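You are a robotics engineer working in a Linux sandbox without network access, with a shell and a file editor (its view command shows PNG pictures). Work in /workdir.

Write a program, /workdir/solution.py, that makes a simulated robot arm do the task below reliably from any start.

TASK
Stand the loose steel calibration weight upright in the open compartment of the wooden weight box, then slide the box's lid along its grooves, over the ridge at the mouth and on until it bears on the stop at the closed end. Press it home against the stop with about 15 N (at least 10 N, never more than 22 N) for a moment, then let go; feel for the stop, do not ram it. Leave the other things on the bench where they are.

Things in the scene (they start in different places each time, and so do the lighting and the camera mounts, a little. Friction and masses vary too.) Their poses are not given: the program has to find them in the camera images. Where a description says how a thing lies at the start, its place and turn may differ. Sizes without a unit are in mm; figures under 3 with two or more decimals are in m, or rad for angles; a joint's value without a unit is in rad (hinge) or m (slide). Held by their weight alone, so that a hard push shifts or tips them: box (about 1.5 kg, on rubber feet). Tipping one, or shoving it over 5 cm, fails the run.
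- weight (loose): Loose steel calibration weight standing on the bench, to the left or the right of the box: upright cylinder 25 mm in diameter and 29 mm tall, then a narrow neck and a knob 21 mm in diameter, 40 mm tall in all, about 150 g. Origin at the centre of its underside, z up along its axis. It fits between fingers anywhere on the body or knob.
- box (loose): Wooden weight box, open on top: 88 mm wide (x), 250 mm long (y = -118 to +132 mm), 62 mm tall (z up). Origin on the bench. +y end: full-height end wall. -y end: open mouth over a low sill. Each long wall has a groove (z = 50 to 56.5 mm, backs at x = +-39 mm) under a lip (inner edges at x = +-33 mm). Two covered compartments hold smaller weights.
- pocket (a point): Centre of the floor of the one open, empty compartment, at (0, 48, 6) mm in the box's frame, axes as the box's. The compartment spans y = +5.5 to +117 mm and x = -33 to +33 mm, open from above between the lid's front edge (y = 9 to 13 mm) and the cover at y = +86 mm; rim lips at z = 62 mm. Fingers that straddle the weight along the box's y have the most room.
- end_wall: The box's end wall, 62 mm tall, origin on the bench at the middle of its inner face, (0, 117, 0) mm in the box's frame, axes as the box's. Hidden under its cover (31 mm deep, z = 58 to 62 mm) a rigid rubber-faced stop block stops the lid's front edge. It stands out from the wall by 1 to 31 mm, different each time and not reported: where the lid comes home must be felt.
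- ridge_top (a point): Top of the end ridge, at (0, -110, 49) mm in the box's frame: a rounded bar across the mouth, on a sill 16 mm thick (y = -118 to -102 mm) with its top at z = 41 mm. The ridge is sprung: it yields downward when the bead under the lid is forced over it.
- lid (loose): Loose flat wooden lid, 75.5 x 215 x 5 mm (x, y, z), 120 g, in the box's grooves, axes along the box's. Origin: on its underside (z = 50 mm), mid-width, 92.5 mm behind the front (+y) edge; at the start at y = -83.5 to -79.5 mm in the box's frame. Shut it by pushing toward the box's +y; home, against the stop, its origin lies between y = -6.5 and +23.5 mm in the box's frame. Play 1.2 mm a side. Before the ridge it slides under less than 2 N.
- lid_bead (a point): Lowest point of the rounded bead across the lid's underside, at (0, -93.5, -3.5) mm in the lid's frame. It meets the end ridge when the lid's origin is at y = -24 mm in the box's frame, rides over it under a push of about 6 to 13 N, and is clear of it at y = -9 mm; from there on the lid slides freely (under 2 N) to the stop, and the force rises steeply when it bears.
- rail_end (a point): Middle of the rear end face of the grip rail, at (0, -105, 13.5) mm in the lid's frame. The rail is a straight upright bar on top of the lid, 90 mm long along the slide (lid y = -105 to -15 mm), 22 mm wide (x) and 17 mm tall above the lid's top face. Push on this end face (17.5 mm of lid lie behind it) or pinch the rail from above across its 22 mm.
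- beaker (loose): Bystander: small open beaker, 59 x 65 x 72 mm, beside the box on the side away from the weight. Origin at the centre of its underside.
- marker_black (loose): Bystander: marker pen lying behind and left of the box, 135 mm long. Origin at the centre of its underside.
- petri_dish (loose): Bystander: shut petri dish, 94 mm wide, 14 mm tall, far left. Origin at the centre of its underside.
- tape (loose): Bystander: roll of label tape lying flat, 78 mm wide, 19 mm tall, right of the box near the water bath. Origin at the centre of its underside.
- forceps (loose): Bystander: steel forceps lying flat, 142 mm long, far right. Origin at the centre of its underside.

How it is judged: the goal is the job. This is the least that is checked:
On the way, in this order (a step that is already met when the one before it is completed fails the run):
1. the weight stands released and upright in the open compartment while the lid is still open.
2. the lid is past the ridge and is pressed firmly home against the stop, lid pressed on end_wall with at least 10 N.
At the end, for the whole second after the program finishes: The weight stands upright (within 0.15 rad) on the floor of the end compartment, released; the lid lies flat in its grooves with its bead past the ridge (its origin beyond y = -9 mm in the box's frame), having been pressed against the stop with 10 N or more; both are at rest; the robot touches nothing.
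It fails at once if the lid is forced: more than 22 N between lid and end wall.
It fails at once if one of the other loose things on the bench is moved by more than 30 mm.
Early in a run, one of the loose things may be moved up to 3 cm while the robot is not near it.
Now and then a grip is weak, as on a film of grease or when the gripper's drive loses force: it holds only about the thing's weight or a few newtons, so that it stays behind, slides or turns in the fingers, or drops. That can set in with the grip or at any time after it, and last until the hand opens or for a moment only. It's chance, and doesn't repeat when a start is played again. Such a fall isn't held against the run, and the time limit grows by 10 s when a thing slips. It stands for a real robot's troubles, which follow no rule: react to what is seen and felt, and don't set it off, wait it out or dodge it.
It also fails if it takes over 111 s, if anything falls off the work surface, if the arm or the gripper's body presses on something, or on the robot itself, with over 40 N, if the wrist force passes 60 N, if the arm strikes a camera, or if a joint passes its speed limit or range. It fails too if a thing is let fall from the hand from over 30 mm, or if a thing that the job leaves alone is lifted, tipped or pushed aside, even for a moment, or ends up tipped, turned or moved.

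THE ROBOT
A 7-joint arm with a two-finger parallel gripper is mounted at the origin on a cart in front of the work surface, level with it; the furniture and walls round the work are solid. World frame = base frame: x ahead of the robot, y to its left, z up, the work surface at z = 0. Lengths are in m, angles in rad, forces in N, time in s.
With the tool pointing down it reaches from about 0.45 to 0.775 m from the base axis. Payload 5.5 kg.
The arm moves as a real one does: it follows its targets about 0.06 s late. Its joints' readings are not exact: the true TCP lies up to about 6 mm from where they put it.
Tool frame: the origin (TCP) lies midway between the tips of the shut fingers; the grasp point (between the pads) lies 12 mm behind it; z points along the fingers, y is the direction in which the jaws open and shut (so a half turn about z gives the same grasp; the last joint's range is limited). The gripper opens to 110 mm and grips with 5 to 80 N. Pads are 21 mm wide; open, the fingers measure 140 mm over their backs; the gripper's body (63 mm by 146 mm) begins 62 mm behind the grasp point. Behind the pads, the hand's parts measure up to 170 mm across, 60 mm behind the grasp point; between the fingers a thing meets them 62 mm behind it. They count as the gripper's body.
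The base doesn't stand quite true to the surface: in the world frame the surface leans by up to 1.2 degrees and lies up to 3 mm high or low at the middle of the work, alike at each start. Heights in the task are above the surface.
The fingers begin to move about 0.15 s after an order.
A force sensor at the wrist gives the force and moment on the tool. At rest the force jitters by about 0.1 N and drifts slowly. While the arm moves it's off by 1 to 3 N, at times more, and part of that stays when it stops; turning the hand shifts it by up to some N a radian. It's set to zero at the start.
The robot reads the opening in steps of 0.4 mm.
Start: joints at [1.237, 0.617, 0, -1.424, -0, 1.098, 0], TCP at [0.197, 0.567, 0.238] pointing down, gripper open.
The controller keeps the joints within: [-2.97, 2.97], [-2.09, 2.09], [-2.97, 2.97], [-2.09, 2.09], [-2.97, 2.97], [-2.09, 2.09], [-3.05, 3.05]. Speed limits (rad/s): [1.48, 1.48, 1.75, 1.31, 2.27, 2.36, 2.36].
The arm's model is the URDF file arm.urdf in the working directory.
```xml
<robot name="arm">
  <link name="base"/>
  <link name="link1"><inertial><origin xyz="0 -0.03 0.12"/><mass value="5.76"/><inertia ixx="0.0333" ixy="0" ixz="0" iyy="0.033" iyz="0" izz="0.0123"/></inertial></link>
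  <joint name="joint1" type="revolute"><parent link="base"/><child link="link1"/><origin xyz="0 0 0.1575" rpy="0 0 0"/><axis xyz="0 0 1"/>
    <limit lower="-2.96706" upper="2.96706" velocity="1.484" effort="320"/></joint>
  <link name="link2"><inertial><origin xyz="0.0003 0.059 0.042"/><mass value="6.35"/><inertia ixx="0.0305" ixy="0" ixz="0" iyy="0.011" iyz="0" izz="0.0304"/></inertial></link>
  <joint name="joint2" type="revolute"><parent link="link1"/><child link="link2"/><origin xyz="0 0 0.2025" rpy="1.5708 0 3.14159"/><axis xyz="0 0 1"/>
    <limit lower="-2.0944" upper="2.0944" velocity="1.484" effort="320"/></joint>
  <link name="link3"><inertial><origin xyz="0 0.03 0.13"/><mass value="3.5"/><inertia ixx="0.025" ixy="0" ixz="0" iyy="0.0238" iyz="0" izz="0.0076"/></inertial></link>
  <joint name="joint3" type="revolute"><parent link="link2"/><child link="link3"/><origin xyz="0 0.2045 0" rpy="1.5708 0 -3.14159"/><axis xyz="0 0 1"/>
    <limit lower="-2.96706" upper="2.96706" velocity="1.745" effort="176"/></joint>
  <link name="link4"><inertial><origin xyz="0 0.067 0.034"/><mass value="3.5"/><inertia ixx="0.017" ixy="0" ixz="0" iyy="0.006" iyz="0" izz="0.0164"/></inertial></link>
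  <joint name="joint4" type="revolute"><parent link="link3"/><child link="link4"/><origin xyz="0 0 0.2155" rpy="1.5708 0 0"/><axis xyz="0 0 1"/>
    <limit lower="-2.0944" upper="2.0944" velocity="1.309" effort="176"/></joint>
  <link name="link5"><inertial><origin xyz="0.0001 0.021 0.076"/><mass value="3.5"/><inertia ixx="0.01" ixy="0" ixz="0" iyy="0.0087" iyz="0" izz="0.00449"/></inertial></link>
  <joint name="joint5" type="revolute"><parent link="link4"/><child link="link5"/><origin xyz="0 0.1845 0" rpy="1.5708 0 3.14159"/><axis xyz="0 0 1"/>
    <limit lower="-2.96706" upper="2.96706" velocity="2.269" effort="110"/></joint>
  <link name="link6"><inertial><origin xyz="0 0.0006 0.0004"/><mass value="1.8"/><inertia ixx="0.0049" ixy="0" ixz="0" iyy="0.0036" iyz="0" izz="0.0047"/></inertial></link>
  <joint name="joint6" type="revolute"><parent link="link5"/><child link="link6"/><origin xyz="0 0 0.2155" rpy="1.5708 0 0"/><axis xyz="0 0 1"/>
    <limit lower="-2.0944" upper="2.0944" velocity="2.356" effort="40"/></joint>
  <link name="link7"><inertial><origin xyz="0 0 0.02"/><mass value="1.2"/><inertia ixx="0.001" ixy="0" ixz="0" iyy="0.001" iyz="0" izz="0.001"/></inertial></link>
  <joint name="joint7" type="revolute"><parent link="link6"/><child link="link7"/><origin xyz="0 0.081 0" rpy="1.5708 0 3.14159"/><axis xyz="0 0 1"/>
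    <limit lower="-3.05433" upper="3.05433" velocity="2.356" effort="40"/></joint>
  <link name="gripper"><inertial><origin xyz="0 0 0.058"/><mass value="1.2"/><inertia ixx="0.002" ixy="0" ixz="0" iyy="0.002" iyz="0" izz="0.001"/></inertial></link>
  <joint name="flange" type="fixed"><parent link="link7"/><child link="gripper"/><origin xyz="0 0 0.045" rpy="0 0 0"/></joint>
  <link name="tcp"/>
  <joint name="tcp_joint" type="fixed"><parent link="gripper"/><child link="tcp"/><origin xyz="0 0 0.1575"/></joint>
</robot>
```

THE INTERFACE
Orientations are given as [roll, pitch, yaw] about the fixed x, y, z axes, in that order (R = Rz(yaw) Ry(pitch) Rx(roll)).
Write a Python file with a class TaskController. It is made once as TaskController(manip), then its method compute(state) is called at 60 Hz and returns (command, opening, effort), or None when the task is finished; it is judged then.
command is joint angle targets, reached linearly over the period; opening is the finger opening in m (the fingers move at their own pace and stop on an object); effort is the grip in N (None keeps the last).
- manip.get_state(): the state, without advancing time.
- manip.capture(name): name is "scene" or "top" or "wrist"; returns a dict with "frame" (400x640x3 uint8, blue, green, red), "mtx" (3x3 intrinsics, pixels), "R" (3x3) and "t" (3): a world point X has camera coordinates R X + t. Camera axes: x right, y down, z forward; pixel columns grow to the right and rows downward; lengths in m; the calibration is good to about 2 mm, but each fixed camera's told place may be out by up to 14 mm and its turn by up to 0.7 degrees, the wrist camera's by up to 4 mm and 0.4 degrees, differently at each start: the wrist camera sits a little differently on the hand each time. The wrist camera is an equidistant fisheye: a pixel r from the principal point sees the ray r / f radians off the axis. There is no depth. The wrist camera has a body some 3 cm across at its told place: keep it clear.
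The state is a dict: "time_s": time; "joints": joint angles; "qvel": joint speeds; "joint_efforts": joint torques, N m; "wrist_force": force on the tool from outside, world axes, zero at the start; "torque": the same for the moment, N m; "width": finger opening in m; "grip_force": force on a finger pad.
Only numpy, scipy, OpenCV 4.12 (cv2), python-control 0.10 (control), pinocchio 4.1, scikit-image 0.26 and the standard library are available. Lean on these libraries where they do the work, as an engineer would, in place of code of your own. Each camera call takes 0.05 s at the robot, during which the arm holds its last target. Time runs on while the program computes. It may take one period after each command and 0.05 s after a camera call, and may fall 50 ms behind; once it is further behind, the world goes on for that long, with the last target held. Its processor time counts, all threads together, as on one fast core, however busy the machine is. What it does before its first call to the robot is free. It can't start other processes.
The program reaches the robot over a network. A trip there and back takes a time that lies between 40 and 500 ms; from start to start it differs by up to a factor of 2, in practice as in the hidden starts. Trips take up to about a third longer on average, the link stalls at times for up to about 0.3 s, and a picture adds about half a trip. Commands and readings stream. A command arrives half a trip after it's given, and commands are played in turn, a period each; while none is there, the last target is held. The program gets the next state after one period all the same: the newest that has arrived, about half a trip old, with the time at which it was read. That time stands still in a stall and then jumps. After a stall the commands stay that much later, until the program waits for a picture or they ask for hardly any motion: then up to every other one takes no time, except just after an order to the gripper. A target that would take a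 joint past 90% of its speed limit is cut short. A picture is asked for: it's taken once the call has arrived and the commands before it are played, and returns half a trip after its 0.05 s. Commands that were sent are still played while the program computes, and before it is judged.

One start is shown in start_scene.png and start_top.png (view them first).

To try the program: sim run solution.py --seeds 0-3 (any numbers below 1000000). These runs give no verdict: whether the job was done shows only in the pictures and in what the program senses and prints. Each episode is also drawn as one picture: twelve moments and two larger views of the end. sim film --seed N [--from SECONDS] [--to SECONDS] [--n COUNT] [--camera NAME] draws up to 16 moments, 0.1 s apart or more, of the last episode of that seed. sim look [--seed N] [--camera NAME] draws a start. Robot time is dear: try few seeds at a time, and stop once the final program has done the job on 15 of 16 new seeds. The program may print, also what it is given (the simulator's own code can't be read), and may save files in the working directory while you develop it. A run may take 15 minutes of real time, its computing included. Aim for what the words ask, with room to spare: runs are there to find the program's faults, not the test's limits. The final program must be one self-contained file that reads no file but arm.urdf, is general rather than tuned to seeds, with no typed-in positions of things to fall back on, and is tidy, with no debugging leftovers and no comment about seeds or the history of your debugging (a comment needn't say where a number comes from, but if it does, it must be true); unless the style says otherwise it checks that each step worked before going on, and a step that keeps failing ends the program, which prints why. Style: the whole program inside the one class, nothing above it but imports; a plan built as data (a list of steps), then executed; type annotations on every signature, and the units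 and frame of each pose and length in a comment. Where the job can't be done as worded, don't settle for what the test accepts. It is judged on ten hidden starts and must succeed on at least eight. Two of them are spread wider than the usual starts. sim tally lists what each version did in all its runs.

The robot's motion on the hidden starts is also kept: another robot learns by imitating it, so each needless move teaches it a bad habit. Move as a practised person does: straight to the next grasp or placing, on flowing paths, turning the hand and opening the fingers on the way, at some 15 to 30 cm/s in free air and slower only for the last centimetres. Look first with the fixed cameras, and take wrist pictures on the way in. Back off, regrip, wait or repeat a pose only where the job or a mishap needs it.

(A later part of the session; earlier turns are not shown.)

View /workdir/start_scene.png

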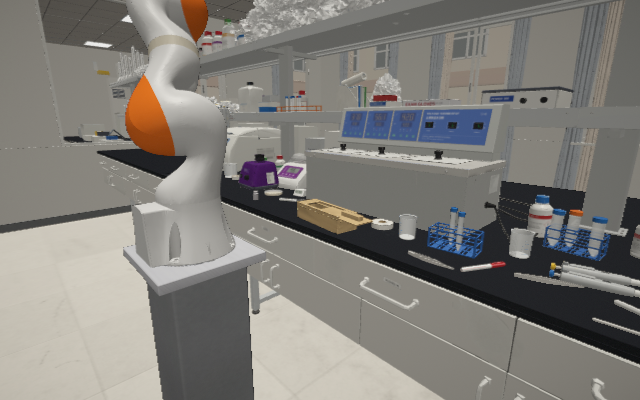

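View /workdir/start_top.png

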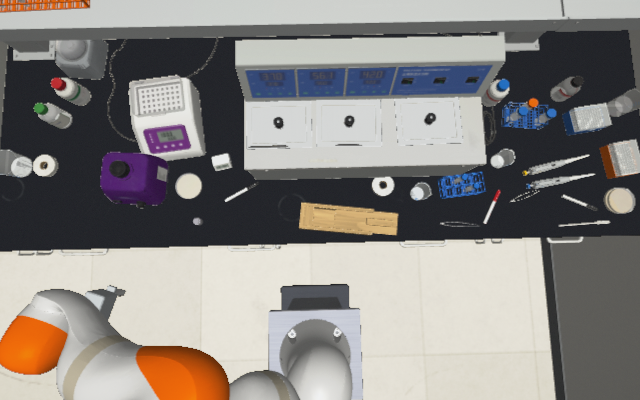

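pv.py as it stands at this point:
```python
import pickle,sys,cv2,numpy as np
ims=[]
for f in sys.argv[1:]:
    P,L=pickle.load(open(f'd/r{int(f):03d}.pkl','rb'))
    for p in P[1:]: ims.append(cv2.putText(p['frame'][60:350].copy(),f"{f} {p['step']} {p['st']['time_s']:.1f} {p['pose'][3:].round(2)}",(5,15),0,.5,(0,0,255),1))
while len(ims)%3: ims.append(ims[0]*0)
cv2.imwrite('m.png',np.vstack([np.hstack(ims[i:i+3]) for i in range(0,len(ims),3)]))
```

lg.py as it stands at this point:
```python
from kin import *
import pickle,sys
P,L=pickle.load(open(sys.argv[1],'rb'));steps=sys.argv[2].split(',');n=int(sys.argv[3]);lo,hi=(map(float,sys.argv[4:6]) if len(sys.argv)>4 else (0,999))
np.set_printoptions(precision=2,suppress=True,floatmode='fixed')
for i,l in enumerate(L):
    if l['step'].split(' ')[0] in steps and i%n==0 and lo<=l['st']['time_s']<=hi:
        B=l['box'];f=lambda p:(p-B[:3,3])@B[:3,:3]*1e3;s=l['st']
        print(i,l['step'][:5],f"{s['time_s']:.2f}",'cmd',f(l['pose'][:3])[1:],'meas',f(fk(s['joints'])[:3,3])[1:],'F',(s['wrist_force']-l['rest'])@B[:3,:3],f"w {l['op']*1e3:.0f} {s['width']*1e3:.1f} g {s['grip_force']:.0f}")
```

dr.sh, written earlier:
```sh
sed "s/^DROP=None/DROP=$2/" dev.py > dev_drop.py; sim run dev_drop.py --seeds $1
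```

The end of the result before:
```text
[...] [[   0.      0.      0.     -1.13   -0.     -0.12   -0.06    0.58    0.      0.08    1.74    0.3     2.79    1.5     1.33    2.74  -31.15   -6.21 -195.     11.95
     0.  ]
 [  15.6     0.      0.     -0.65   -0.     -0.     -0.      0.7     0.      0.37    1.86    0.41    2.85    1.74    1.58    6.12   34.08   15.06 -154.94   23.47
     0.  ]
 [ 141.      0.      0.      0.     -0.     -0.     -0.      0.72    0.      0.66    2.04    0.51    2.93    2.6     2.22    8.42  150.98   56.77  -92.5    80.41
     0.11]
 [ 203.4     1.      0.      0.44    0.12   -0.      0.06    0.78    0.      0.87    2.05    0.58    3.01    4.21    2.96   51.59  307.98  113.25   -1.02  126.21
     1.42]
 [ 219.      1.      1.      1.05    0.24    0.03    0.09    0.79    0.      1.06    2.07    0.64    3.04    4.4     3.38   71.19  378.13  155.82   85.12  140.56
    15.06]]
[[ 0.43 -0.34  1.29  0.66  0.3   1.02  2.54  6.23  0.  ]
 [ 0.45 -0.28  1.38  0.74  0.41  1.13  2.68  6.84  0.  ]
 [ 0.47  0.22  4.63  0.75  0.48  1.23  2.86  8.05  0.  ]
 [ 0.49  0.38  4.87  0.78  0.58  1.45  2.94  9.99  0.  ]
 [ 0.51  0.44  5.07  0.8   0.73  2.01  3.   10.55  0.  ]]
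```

```bash
cd /workdir; sed -i 's/.215,True/.215,oval=True/' kt.py; sh dr.sh 7 "('carry',45,20)"; sh dr.sh 12 "('carry',70,20)";  sh dr.sh 18 "('carry',70,20)"; sh dr.sh 23 "('stand',22,15)"
```

```text
seed 7: ran (27.27 s, 2.22 s of it while the program computed)
  peaks (forces smoothed over 0.04 s; joint_speed as a share of its limit): {'wrist_N': 15.37, 'joint_speed': 0.72}
  printed:
     box True [494.5 158.   -0. ] [-0.   -0.   -0.16] -81.5
    d/r013.pkl
     cal [-0.7 -0.5 -0.1]
     wt True [(0.8, 'U'), (0.8, 'U')] [475.5 393.5 -10.6] [-56.3 229.6 -10.6] 0.02
    Could not carry the weight: it slipped from the fingers.
     box True [493.7 155.8  -2.9] [-0.014  0.003 -0.164] -80.0
     wt True [(0.69, 'U'), (0.52, 'U'), (0.49, -165), (0.51, 45), (0.51, 60)] [506.5 384.3  -6.2] [-24.5 227.6  -0.1] 0.87
    Could not grasp the weight: the fingers did not close firmly on its body.
     box True [494.1 156.1  -1.1] [-0.004  0.001 -0.16 ] -80.0
     wt True [(0.81, 'U'), (0.81, 'U'), (0.52, 'U'), (0.49, -165), (0.51, 135)] [471.6 366.1  -1.8] [-55.7 203.8   0. ] 0.66
     box True [493.2 155.2  -3.8] [-0.016 -0.002 -0.164] -79.4
     sag 7.0 yaw,lean [ 6.12 -0.  ]
      down max 8.0 end 1.7 t>10 0.0 at [ 0.1 49.3 20.5] lag [-0.04  0.01 -0.05]
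     box True [492.9 155.7  -4.6] [-0.021 -0.001 -0.165] -79.5
     wt True [(0.82, 'U'), (0.55, 60), (0.55, 30), (0.55, 15), (0.53, 0)] [500.8 204.7   0.3] [-0.3 49.5  6. ] 0.08
      ridge 11.9  press max 14.5 end 14.3 t>10 1.23 at [  -0.1 -119.5   61. ] lag [ 0.05  0.91 -0.02]
    survey 0.2, sight 1.9, grasp 1.9, carry 1.4, sight 0.8, grasp 3.4, sight 1.2, grasp 2.6, carry 1.5, stand 3.3, slide 3.1, press 3.4, withdraw 1.0
seed 7 drawn, picture: /workdir/pics/film_16_7.png
1 run
seed 12: ran (22.23 s, 1.79 s of it while the program computed)
  peaks (forces smoothed over 0.04 s; joint_speed as a share of its limit): {'wrist_N': 7.7, 'joint_speed': 0.73}
  printed:
     box True [465.5 129.3  -0. ] [-0.    -0.    -0.202] -81.5
    d/r014.pkl
     cal [1.2 0.4 1.7]
     wt True [(0.82, 'U'), (0.82, 'U')] [ 393.3 -445.5    2.9] [  44.9 -577.5    2.9] 0.02
    Could not carry the weight: it slipped from the fingers.
     wt True [(0.82, 'U'), (0.61, 0), (0.61, 180), (0.49, 'U'), (0.53, 15)] [ 394.6 -445.5    3.1] [  46.2 -577.3    3.1] 0.64
    Could not carry the weight: it slipped from the fingers.
     wt True [(0.81, 'U'), (0.5, 'U'), (0.63, -90), (0.49, 'U'), (0.57, 90)] [ 403.4 -377.1    1.9] [  41.  -508.5    1.9] 0.61
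     box False [465.5 129.3  -0. ] [-0.    -0.    -0.202] -81.5
    Could not stand the weight: the box is not where it was expected.
     box False [465.5 129.3  -0. ] [-0.    -0.    -0.202] -81.5
    Could not stand the weight: the box is not where it was expected.
     box False [465.5 129.3  -0. ] [-0.    -0.    -0.202] -81.5
    Could not stand the weight: the box is not where it was expected.
     box False [465.5 129.3  -0. ] [-0.    -0.    -0.202] -81.5
    Could not stand the weight: the box is not where it was expected.
    Giving up: that step has failed 4 times.
    survey 0.2, sight 4.7, grasp 1.8, carry 0.6, sight 0.8, grasp 2.5, carry 1.3, sight 0.9, grasp 2.5, carry 3.0, stand 0.3, carry 0.4, stand 0.3, carry 0.4, stand 0.3, carry 0.4, stand 0.3
seed 12 drawn, picture: /workdir/pics/film_17_12.png
1 run
seed 18: stopped at 33.07 s: the force at the wrist passed 60 N (33.07 s, 3.18 s of it while the program computed)
  peaks (forces smoothed over 0.04 s; joint_speed as a share of its limit): {'wrist_N': 62.12, 'joint_speed': 0.74}
  printed:
     box True [484.5 115.4  -0. ] [-0.    -0.    -0.255] -81.5
    d/r015.pkl
     cal [-2.7  1.1  2. ]
     wt True [(0.84, 'U'), (0.84, 'U')] [493.3 389.2 -10.3] [-60.7 267.1 -10.3] 0.02
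     box True [476.8 102.7  -3.4] [-0.018  0.002 -0.258] -80.5
     sag -4.0 yaw,lean [ 6.03 -0.  ]
      down max -0.0 end -0.0 t>10 0.0 at [  3.9  60.7 116.5] lag [ 0.   -0.04  0.01]
    Could not stand the weight: it slipped from the fingers.
     box True [476.7 102.8  -3.2] [-0.018  0.004 -0.257] -80.6
     wt True [(0.82, 75), (0.72, -105), (0.64, -120), (0.61, 90), (0.64, 60)] [502.9 268.8  -6.1] [-16.9 167.2  -0. ] 1.06
      down max 11.1 end -0.1 t>10 0.28 at [-66.8 227.8   3.7] lag [-0.04 -0.11 -0.17]
      down max 7.9 end 0.5 t>10 0.0 at [-66.9 227.5  10.5] lag [-0.03 -0.   -0.02]
     box True [476.2 104.9  -0. ] [-0.007  0.002 -0.251] -80.6
     wt True [(0.84, 'U'), (0.53, 'U'), (0.55, -15), (0.54, 165), (0.51, -165)] [468.  342.2  -1.4] [-66.8 227.9  -0. ] 0.6
    Could not carry the weight: it slipped from the fingers.
     box True [476.  104.9   0.1] [-0.006  0.004 -0.251] -83.1
     wt True [(0.83, 'U'), (0.59, 'U'), (0.51, -165), (0.54, -15), (0.54, 165)] [467.1 342.   -1.1] [-67.4 227.4  -0. ] 0.66
     box True [476.9 102.8  -3.6] [-0.019  0.002 -0.257] -80.5
     sag 14.5 yaw,lean [ 6.03 -0.  ]
seed 18 drawn, picture: /workdir/pics/film_18_18.png
1 run
seed 23: stopped at 8.08 s: the force at the wrist passed 60 N (8.08 s, 0.27 s of it while the program computed)
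  peaks (forces smoothed over 0.04 s; joint_speed as a share of its limit): {'wrist_N': 64.61, 'joint_speed': 0.63}
  printed:
     box True [486.4  -5.1  -0. ] [ 0.    -0.    -0.247] -81.5
    d/r016.pkl
     cal [-1.2  0.9  3.1]
     wt True [(0.86, 'U'), (0.5, 'U')] [525.4 209.   -6.5] [-14.6 217.1  -6.5] 0.01
     box True [482.5   1.2  -2.5] [-0.014  0.001 -0.237] -79.7
     sag 1.0 yaw,lean [ 6.04 -0.  ]
seed 23 drawn, picture: /workdir/pics/film_19_23.png
1 run
```

```bash
cd /workdir; python pv.py 14; python lg.py d/r014.pkl carry 3 6.5 7.6; sim film --seed 18 --from 27.5 --to 33.07 --n 16 --camera wrist
```

View /workdir/m.png

View /workdir/pics/part_4_18.png

```text
363 carry 6.77 cmd [-577.53   12.03] meas [-577.52   11.98] F [ 0.16 -0.05  0.74] w 0 24.3 g 25
366 carry 6.81 cmd [-577.53   12.71] meas [-577.51   11.97] F [ 0.14 -0.11  0.89] w 0 24.3 g 25
369 carry 6.86 cmd [-577.53   14.80] meas [-577.53   11.96] F [-0.00 -0.05  0.72] w 0 24.3 g 25
372 carry 6.91 cmd [-577.53   18.98] meas [-577.53   11.94] F [ 0.24 -0.34  0.77] w 0 24.3 g 25
375 carry 6.97 cmd [-577.53   25.34] meas [-577.51   11.95] F [ 0.36 -0.22 -0.11] w 0 24.6 g 4
378 carry 7.02 cmd [-577.53   33.38] meas [-577.50   12.18] F [ 0.30 -0.13 -0.84] w 0 25.0 g 3
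381 carry 7.07 cmd [-577.53   42.28] meas [-577.49   13.29] F [ 0.71 -0.01 -1.90] w 0 25.0 g 3
384 carry 7.12 cmd [-577.53   51.38] meas [-577.42   15.96] F [ 0.13 -0.19 -2.32] w 0 24.6 g 3
387 carry 7.16 cmd [-577.53   60.48] meas [-577.40   19.82] F [-0.84 -0.27 -2.71] w 0 24.6 g 3
390 carry 7.21 cmd [-577.53   69.58] meas [-577.32   26.37] F [-0.75 -0.30 -1.42] w 0 24.3 g 3
393 carry 7.26 cmd [-577.52   78.68] meas [-577.37   34.54] F [-0.72 -1.16 -1.00] w 0 20.8 g 2
picture: /workdir/pics/part_4_18.png
```

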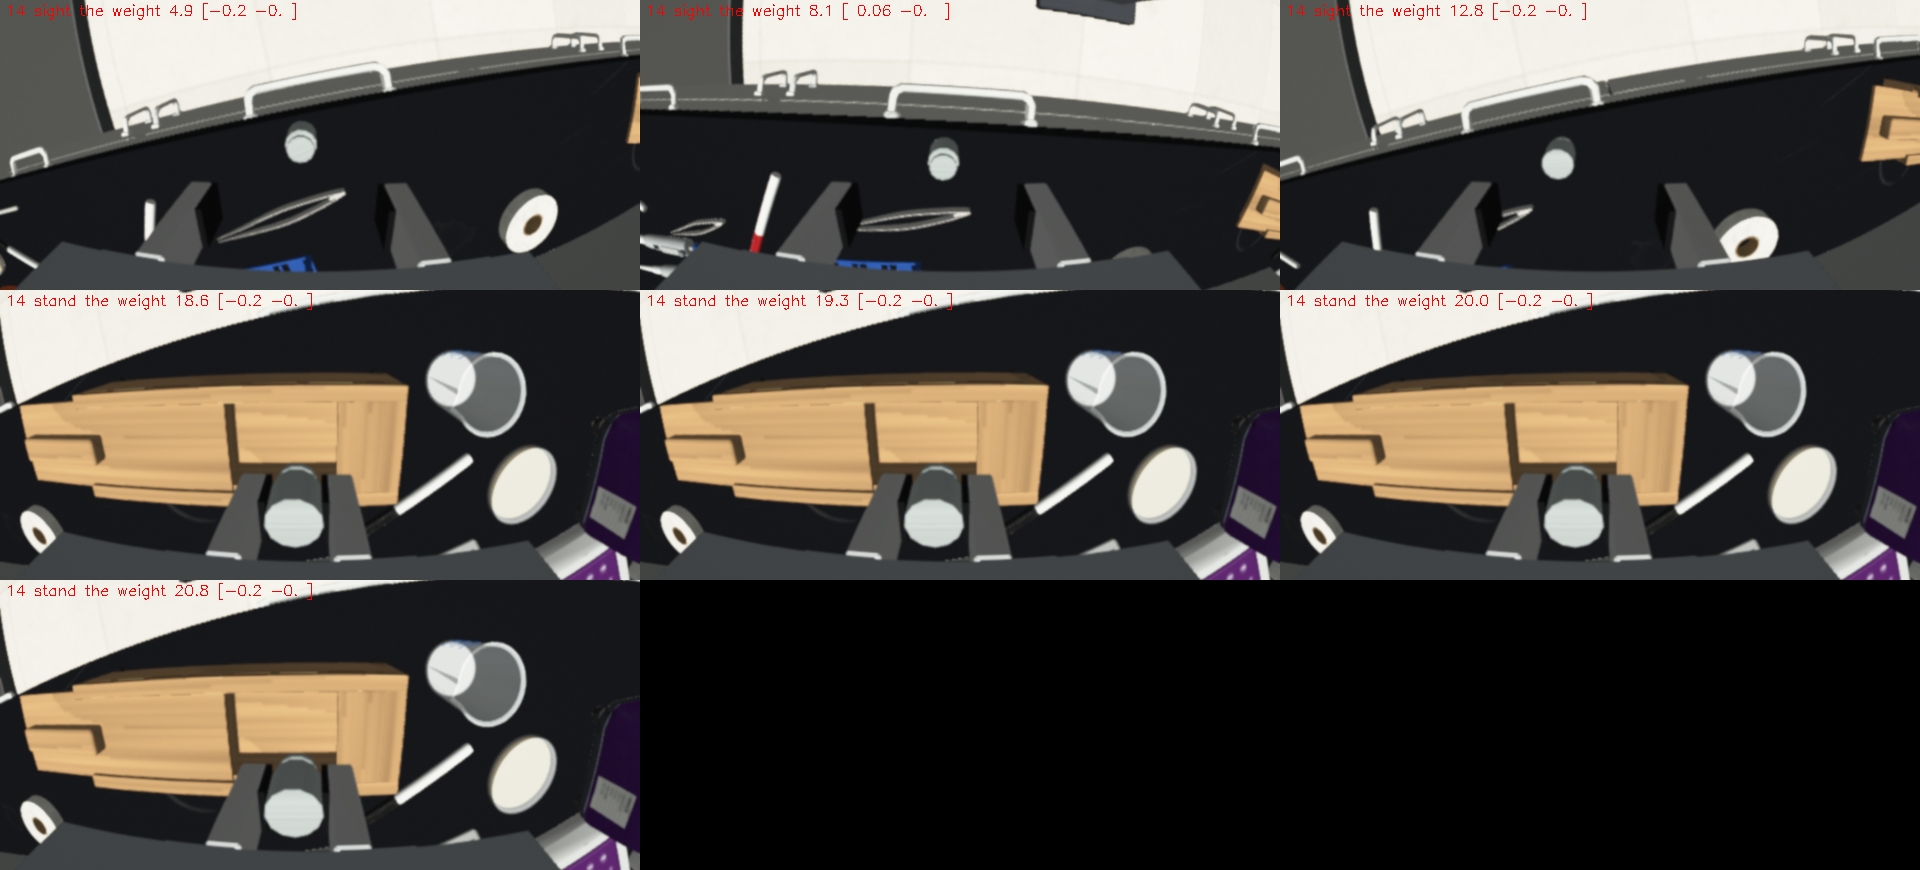

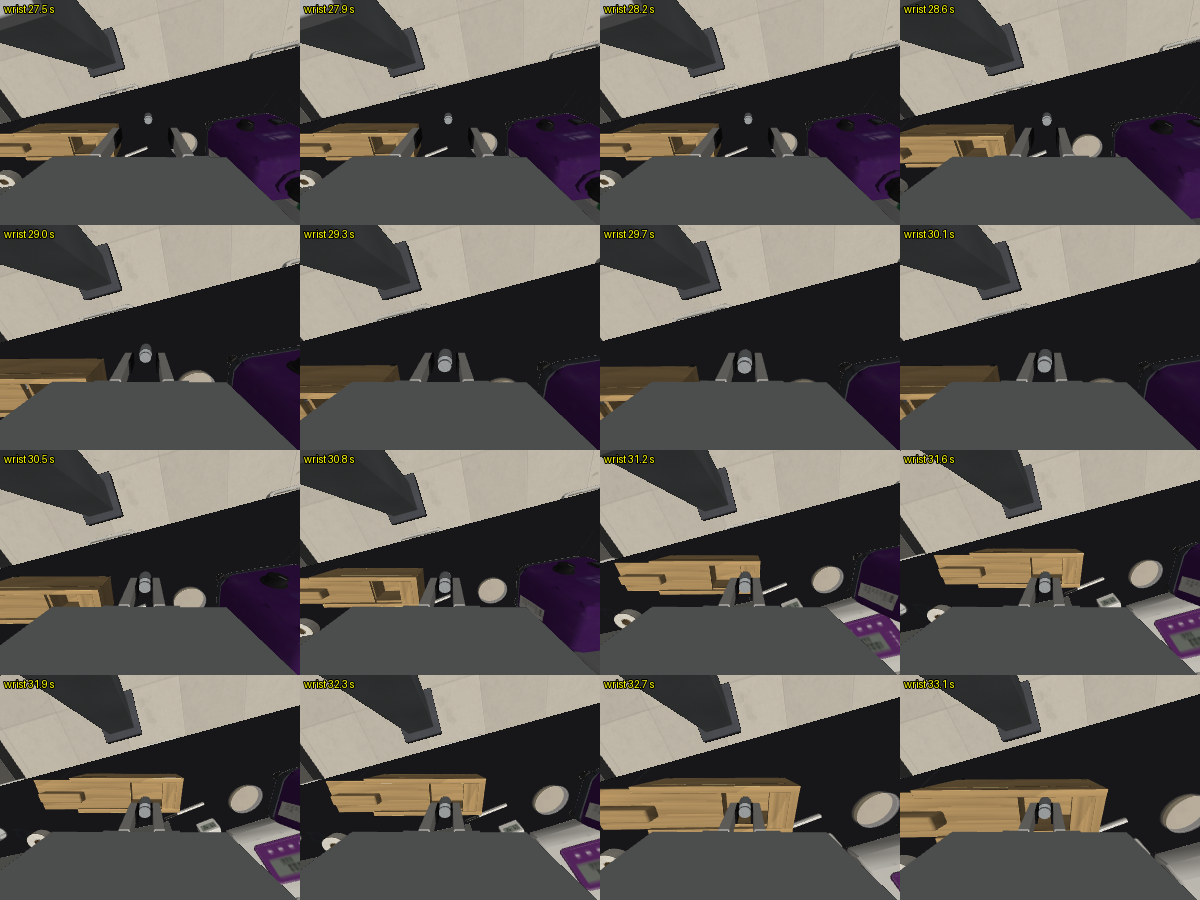

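```bash
cd /workdir; python -c "
import pickle,cv2,numpy as np
for f,k,u,vs in((14,4,300,range(134,160,2)),(0,2,270,range(136,172,3))):
    P,L=pickle.load(open(f'd/r{f:03d}.pkl','rb'));a=P[k]['frame'];h=cv2.cvtColor(a,cv2.COLOR_BGR2HSV)
    for v in vs:print(f,v,a[v,u],h[v,u])
P,L=pickle.load(open('d/r014.pkl','rb'))
cv2.imwrite('m.png',np.hstack([cv2.resize(cv2.convertScaleAbs(P[k]['frame'][v-30:v+30,u-30:u+30],alpha=1.2),None,fx=8,fy=8,interpolation=cv2.INTER_CUBIC) for k,u,v in((1,301,203),(2,303,218),(3,278,218))]))
"
```

View /workdir/m.png

```text
14 134 [26 23 23] [120  29  26]
14 136 [26 23 22] [113  39  26]
14 138 [26 22 22] [120  39  26]
14 140 [26 23 23] [120  29  26]
14 142 [31 37 42] [16 67 42]
14 144 [40 57 72] [ 16 113  72]
14 146 [42 61 77] [ 16 116  77]
14 148 [41 60 76] [ 16 117  76]
14 150 [39 58 74] [ 16 121  74]
14 152 [38 55 70] [ 16 117  70]
14 154 [ 60  89 115] [ 16 122 115]
14 156 [111 163 204] [ 17 116 204]
14 158 [121 175 218] [ 17 113 218]
0 136 [41 46 55] [11 65 55]
0 139 [40 46 55] [12 70 55]
0 142 [40 46 55] [12 70 55]
0 145 [40 46 57] [11 76 57]
0 148 [ 55  82 106] [ 16 123 106]
0 151 [ 61  94 124] [ 16 130 124]
0 154 [ 61  95 125] [ 16 131 125]
0 157 [ 60  95 125] [ 16 133 125]
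0 160 [ 67 106 139] [ 16 132 139]
0 163 [134 203 238] [ 20 111 238]
0 166 [147 219 246] [ 22 103 246]
0 169 [142 213 243] [ 21 106 243]
```

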